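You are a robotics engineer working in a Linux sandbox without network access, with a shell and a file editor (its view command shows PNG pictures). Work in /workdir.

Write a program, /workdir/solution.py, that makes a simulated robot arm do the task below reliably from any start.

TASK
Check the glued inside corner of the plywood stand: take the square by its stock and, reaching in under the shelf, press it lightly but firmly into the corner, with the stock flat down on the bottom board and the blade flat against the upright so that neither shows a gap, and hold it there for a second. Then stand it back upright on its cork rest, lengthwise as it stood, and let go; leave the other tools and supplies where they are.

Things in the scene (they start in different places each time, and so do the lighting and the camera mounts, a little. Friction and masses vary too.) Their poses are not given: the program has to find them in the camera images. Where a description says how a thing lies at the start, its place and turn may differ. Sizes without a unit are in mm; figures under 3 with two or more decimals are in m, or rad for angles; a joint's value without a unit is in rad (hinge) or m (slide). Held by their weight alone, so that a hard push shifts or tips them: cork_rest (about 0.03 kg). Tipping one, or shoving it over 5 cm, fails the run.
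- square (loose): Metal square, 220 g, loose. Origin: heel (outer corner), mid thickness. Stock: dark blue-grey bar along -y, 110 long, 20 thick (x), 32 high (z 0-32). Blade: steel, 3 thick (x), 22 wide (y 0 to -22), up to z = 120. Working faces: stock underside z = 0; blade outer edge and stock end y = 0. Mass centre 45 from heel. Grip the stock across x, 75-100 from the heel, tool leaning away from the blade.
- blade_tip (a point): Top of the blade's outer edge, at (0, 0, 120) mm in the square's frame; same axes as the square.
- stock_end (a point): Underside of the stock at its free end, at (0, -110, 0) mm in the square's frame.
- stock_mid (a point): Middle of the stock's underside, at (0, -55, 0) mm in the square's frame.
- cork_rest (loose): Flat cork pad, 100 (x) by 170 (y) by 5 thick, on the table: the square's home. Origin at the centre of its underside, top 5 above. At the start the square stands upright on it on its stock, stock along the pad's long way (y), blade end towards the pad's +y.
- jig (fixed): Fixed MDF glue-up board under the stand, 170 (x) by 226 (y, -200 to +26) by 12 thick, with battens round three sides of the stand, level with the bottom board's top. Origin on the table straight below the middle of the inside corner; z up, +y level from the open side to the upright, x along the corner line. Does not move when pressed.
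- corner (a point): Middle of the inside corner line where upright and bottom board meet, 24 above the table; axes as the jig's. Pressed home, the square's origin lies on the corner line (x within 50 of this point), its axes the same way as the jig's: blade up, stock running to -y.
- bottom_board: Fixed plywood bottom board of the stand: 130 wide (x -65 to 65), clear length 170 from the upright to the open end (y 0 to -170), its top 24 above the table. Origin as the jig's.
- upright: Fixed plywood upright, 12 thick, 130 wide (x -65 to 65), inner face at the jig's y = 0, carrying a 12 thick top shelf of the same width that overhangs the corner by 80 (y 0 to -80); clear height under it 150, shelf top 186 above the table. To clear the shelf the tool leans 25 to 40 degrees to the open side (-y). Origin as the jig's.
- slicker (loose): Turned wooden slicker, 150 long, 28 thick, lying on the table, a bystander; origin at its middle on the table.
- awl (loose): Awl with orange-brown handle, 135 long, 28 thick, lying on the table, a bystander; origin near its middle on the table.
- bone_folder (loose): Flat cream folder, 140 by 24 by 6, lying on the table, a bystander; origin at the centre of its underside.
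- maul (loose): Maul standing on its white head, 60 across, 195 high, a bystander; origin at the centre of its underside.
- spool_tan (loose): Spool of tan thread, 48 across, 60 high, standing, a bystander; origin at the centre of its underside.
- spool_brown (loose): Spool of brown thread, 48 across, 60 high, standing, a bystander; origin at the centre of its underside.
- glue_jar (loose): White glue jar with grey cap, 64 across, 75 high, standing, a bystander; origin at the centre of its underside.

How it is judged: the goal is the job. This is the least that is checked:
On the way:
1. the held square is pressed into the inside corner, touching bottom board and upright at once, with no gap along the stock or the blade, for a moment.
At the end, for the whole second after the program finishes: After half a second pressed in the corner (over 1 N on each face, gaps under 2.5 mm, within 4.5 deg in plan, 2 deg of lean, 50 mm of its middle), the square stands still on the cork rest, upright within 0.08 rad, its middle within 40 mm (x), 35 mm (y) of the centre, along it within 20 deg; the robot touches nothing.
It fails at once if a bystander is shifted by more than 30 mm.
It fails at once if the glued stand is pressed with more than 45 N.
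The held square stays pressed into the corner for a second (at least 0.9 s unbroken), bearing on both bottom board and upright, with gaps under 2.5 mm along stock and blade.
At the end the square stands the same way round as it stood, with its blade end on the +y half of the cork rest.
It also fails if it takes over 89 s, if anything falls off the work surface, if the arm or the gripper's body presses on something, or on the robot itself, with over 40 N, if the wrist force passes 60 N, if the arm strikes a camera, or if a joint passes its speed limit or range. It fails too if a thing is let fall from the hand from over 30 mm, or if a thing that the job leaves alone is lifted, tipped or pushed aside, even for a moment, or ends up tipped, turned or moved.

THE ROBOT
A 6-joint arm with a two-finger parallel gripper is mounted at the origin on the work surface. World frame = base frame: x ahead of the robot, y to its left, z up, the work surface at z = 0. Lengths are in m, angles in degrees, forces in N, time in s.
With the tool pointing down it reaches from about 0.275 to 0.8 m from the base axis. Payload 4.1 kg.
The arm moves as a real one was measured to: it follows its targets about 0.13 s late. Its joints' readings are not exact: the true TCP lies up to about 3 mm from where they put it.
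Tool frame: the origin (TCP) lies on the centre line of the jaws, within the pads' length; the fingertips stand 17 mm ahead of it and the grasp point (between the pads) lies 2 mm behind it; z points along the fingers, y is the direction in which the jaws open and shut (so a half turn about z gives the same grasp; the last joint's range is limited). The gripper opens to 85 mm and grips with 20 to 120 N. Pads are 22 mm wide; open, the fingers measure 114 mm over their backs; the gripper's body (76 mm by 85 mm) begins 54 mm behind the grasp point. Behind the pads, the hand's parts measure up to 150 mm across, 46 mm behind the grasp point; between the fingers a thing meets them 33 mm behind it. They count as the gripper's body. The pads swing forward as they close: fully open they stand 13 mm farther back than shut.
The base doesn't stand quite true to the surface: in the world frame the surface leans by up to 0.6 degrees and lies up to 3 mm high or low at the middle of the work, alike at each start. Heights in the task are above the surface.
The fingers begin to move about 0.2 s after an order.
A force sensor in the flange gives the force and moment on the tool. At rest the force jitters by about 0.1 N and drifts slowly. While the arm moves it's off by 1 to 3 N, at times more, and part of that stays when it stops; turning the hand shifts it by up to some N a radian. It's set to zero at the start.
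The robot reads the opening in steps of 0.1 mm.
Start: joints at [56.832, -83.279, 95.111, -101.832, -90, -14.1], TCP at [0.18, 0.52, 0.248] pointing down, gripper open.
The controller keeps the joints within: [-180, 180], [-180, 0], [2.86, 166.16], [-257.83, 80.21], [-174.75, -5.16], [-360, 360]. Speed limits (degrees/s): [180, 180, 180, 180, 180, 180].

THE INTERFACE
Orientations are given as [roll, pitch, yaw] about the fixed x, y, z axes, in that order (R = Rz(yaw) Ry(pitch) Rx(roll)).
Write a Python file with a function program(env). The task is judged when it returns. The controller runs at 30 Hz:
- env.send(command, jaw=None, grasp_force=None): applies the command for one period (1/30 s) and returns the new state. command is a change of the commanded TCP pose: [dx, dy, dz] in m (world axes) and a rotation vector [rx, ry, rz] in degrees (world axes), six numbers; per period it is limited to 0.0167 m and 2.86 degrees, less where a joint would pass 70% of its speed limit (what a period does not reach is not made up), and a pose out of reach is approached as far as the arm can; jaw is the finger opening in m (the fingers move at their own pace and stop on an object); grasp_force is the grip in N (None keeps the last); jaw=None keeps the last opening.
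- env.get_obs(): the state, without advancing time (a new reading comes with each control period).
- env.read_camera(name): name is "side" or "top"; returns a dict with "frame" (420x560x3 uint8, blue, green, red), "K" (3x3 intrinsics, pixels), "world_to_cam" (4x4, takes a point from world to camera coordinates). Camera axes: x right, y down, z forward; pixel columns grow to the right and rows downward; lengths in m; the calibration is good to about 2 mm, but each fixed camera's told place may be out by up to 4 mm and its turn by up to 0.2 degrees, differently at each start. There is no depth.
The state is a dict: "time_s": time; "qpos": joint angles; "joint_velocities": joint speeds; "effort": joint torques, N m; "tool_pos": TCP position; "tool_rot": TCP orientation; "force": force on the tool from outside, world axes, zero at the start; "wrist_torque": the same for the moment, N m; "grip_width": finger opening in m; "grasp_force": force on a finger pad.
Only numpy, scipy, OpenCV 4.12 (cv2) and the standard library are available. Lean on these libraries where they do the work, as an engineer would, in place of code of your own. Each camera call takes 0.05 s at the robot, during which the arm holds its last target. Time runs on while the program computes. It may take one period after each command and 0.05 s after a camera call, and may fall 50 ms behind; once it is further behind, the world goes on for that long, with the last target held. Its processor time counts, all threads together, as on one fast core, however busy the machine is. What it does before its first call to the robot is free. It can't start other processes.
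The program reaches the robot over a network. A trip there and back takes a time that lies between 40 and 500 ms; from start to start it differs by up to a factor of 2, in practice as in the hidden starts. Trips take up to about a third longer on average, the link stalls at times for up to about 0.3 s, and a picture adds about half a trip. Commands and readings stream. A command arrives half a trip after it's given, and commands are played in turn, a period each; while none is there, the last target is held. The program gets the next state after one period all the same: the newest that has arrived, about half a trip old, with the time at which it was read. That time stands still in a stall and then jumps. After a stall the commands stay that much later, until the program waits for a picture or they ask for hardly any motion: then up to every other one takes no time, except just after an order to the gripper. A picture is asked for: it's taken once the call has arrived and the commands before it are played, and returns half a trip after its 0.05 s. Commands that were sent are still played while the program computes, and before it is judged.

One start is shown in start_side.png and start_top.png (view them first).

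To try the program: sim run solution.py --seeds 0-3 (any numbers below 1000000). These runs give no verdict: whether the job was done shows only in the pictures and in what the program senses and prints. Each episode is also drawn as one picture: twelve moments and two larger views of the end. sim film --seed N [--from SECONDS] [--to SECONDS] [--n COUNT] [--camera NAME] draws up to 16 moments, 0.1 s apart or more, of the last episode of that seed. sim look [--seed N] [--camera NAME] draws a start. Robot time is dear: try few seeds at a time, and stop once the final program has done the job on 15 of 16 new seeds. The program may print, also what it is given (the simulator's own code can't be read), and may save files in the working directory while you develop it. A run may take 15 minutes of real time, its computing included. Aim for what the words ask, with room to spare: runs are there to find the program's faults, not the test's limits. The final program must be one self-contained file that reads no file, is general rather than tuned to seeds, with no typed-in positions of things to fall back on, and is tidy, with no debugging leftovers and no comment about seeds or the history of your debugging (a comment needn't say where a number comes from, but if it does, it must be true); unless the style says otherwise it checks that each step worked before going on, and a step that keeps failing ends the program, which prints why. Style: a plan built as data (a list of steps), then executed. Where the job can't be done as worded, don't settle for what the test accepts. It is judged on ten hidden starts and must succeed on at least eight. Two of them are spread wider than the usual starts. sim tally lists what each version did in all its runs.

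View /workdir/start_side.png

View /workdir/start_top.png

```bash
cd /workdir; ls -la; sim --help; sim run --help; sim look --help; sim film --help; nproc; python3 -V
```

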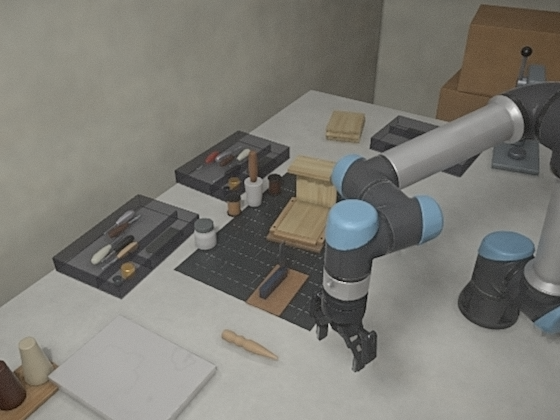

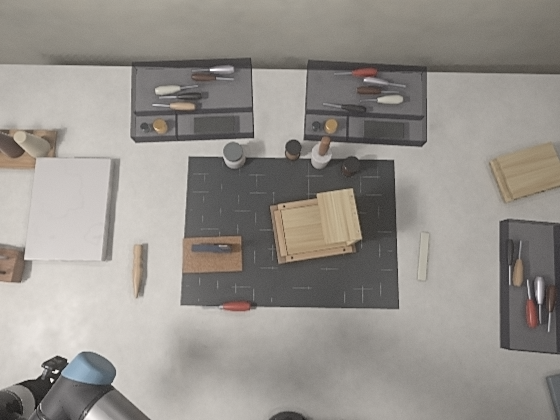

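```text
total 608
drwxr-xr-x  3 agent agent   4096 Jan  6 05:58 .
drwxr-xr-x 23 root  root    4096 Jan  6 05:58 ..
drwxr-xr-x  2 agent agent   4096 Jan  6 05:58 pics
-rw-r--r--  1 agent agent 319629 Jan  1  1970 start_side.png
-rw-r--r--  1 agent agent 285026 Jan  1  1970 start_top.png
usage: sim [-h] {run,look,film,tally} ...

positional arguments:
  {run,look,film,tally}

options:
  -h, --help            show this help message and exit
usage: sim run [-h] [--seeds SEEDS] [--film] program

positional arguments:
  program

options:
  -h, --help     show this help message and exit
  --seeds SEEDS
  --film
usage: sim look [-h] [--seed SEED] [--camera CAMERA]

options:
  -h, --help       show this help message and exit
  --seed SEED
  --camera CAMERA
usage: sim film [-h] [--seed SEED] [--from START] [--to STOP] [--n N]
                [--camera CAMERA]

options:
  -h, --help       show this help message and exit
  --seed SEED
  --from START
  --to STOP
  --n N
  --camera CAMERA
4
Python 3.13.15
```

```bash
cd /workdir; for s in 0 1 2 3 4 5; do sim look --seed $s; done; ls -la pics; python3 -c "import cv2,scipy,numpy;print(cv2.__version__,scipy.__version__,numpy.__version__)"; python3 -c "import matplotlib"; sim tally
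```

```text
picture: /workdir/pics/look_1.png
picture: /workdir/pics/look_2.png
picture: /workdir/pics/look_3.png
picture: /workdir/pics/look_4.png
picture: /workdir/pics/look_5.png
picture: /workdir/pics/look_6.png
total 1976
drwxr-xr-x 2 agent agent   4096 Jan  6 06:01 .
drwxr-xr-x 3 agent agent   4096 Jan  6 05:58 ..
-rw-r--r-- 1 agent agent 330721 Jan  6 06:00 look_1.png
-rw-r--r-- 1 agent agent 351332 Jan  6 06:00 look_2.png
-rw-r--r-- 1 agent agent 334064 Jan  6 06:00 look_3.png
-rw-r--r-- 1 agent agent 327560 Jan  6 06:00 look_4.png
-rw-r--r-- 1 agent agent 327732 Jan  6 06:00 look_5.png
-rw-r--r-- 1 agent agent 332214 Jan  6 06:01 look_6.png
4.12.0 1.16.1 2.3.5
no runs yet
Traceback (most recent call last):
  File "<string>", line 1, in <module>
    import matplotlib
ModuleNotFoundError: No module named 'matplotlib'
```

```bash
cd /workdir; python3 -c "
import cv2,numpy as np
I=[cv2.imread(f'pics/look_{i}.png') for i in range(1,7)];print(I[0].shape)
cv2.imwrite('m.png',np.vstack([np.hstack(I[:3]),np.hstack(I[3:])]))"
```

View /workdir/m.png

```text
(420, 560, 3)
```

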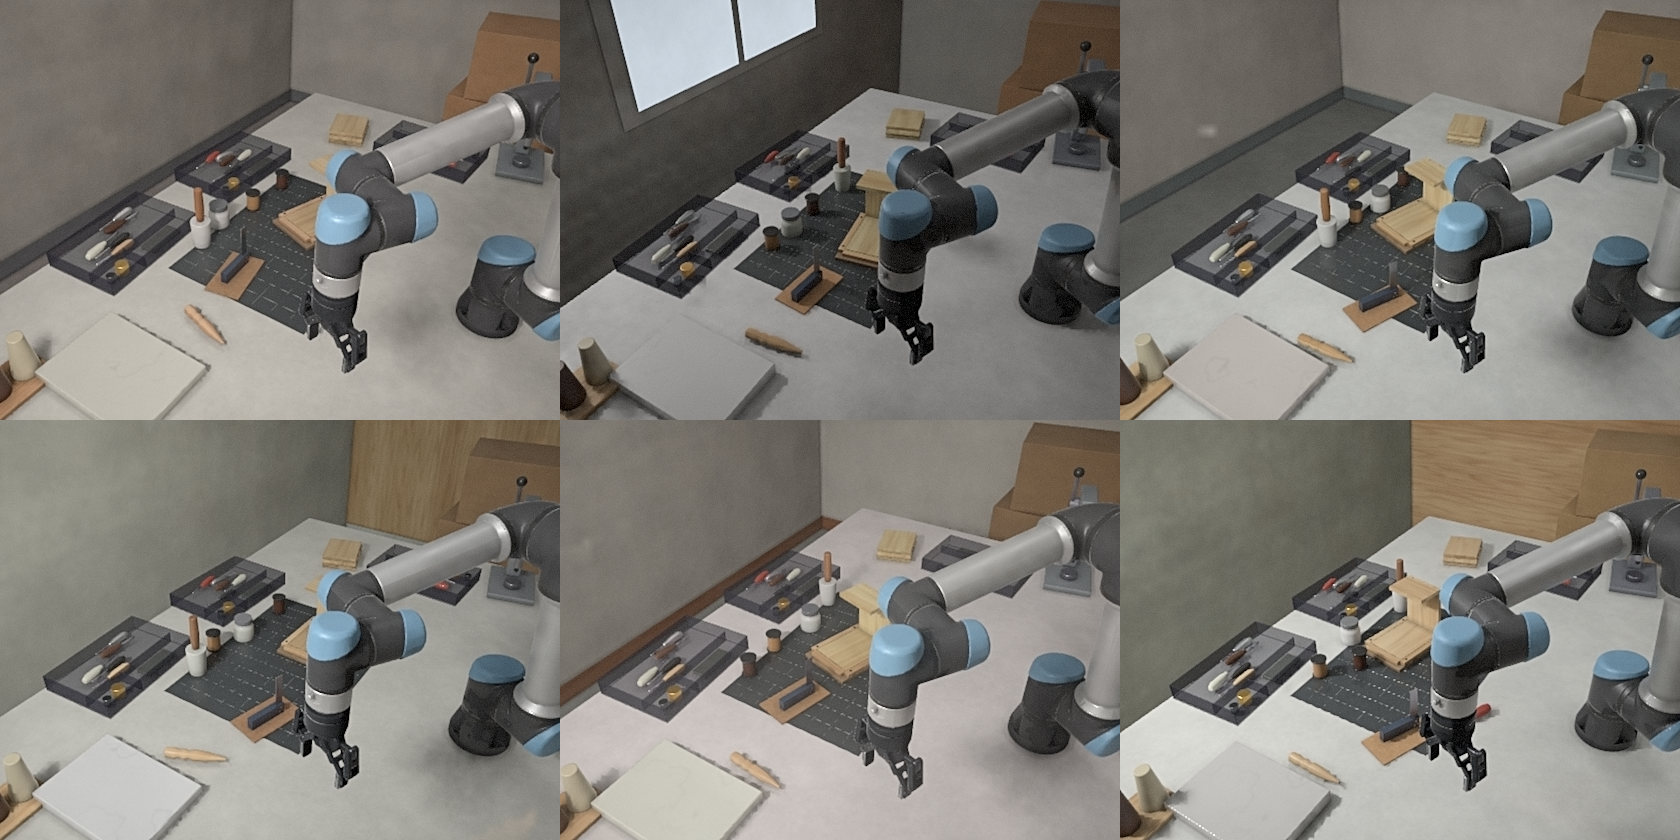

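```bash
cd /workdir; mkdir -p data; cat > cap0.py <<'E'
import numpy as np
def program(env):
    np.set_printoptions(precision=4,suppress=True)
    print(env.get_obs())
    for n in ('side','top'):
        c=env.read_camera(n); print(n,c['K'],np.linalg.inv(c['world_to_cam']),env.get_obs()['time_s'], c.keys())
E
time sim run cap0.py --seeds 0; for s in 0 1 2 3 4 5 6 7 8; do sim look --seed $s --camera top; done;  python3 -c "
import cv2,numpy as np
I=[cv2.imread(f'pics/look_{i}.png') for i in range(7,16)];print(I[0].shape)
cv2.imwrite('m.png',np.vstack([np.hstack(I[:3]),np.hstack(I[3:6]),np.hstack(I[6:])]))"; ls pics
```

View /workdir/m.png

```text
seed 0: ran (1.65 s)
  peaks (forces smoothed over 0.04 s; joint_speed as a share of its limit): {'wrist_N': 0.03, 'joint_speed': 0.0}
  printed:
    {'time_s': 0.0, 'qpos': array([  56.8315,  -83.2794,   95.1115, -101.8316,  -90.0002,  -14.1009]), 'joint_velocities': array([ 0.0794, -0.0533, -0.156 , -0.0692, -0.1339, -0.009 ]), 'effort': array([ -0.1039, -27.9591, -22.691 ,  -2.5207,  -0.0043,   0.0015]), 'tool_pos': array([0.1797, 0.5198, 0.2483]), 'tool_rot': array([179.9999,   0.0005,  70.9324]), 'force': array([0., 0., 0.]), 'wrist_torque': array([-0.    , -0.0006,  0.0004]), 'grasp_force': 0.0, 'grip_width': 0.085396}
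    side [[549.1811   0.     279.9979]
     [  0.     549.1811 210.9276]
     [  0.       0.       1.    ]] [[-0.8368 -0.3264  0.4396 -0.0907]
     [-0.5472  0.4744 -0.6895  1.1144]
     [ 0.0165 -0.8175 -0.5756  1.0009]
     [ 0.      0.      0.      1.    ]] 0.1333 dict_keys(['frame', 'K', 'world_to_cam'])
    top [[443.0985   0.     278.6885]
     [  0.     443.0985 207.9692]
     [  0.       0.       1.    ]] [[-0.0059 -0.9865  0.1636  0.4111]
     [-1.      0.0056 -0.0021  0.027 ]
     [ 0.0011 -0.1636 -0.9865  1.247 ]
     [ 0.      0.      0.      1.    ]] 0.3083 dict_keys(['frame', 'K', 'world_to_cam'])
1 run
picture: /workdir/pics/look_7.png
picture: /workdir/pics/look_8.png
picture: /workdir/pics/look_9.png
picture: /workdir/pics/look_10.png
picture: /workdir/pics/look_11.png
picture: /workdir/pics/look_12.png
picture: /workdir/pics/look_13.png
picture: /workdir/pics/look_14.png
picture: /workdir/pics/look_15.png
(420, 560, 3)
look_1.png
look_10.png
look_11.png
look_12.png
look_13.png
look_14.png
look_15.png
look_2.png
look_3.png
look_4.png
look_5.png
look_6.png
look_7.png
look_8.png
look_9.png

real	0m8.794s
user	0m0.060s
sys	0m0.029s
```

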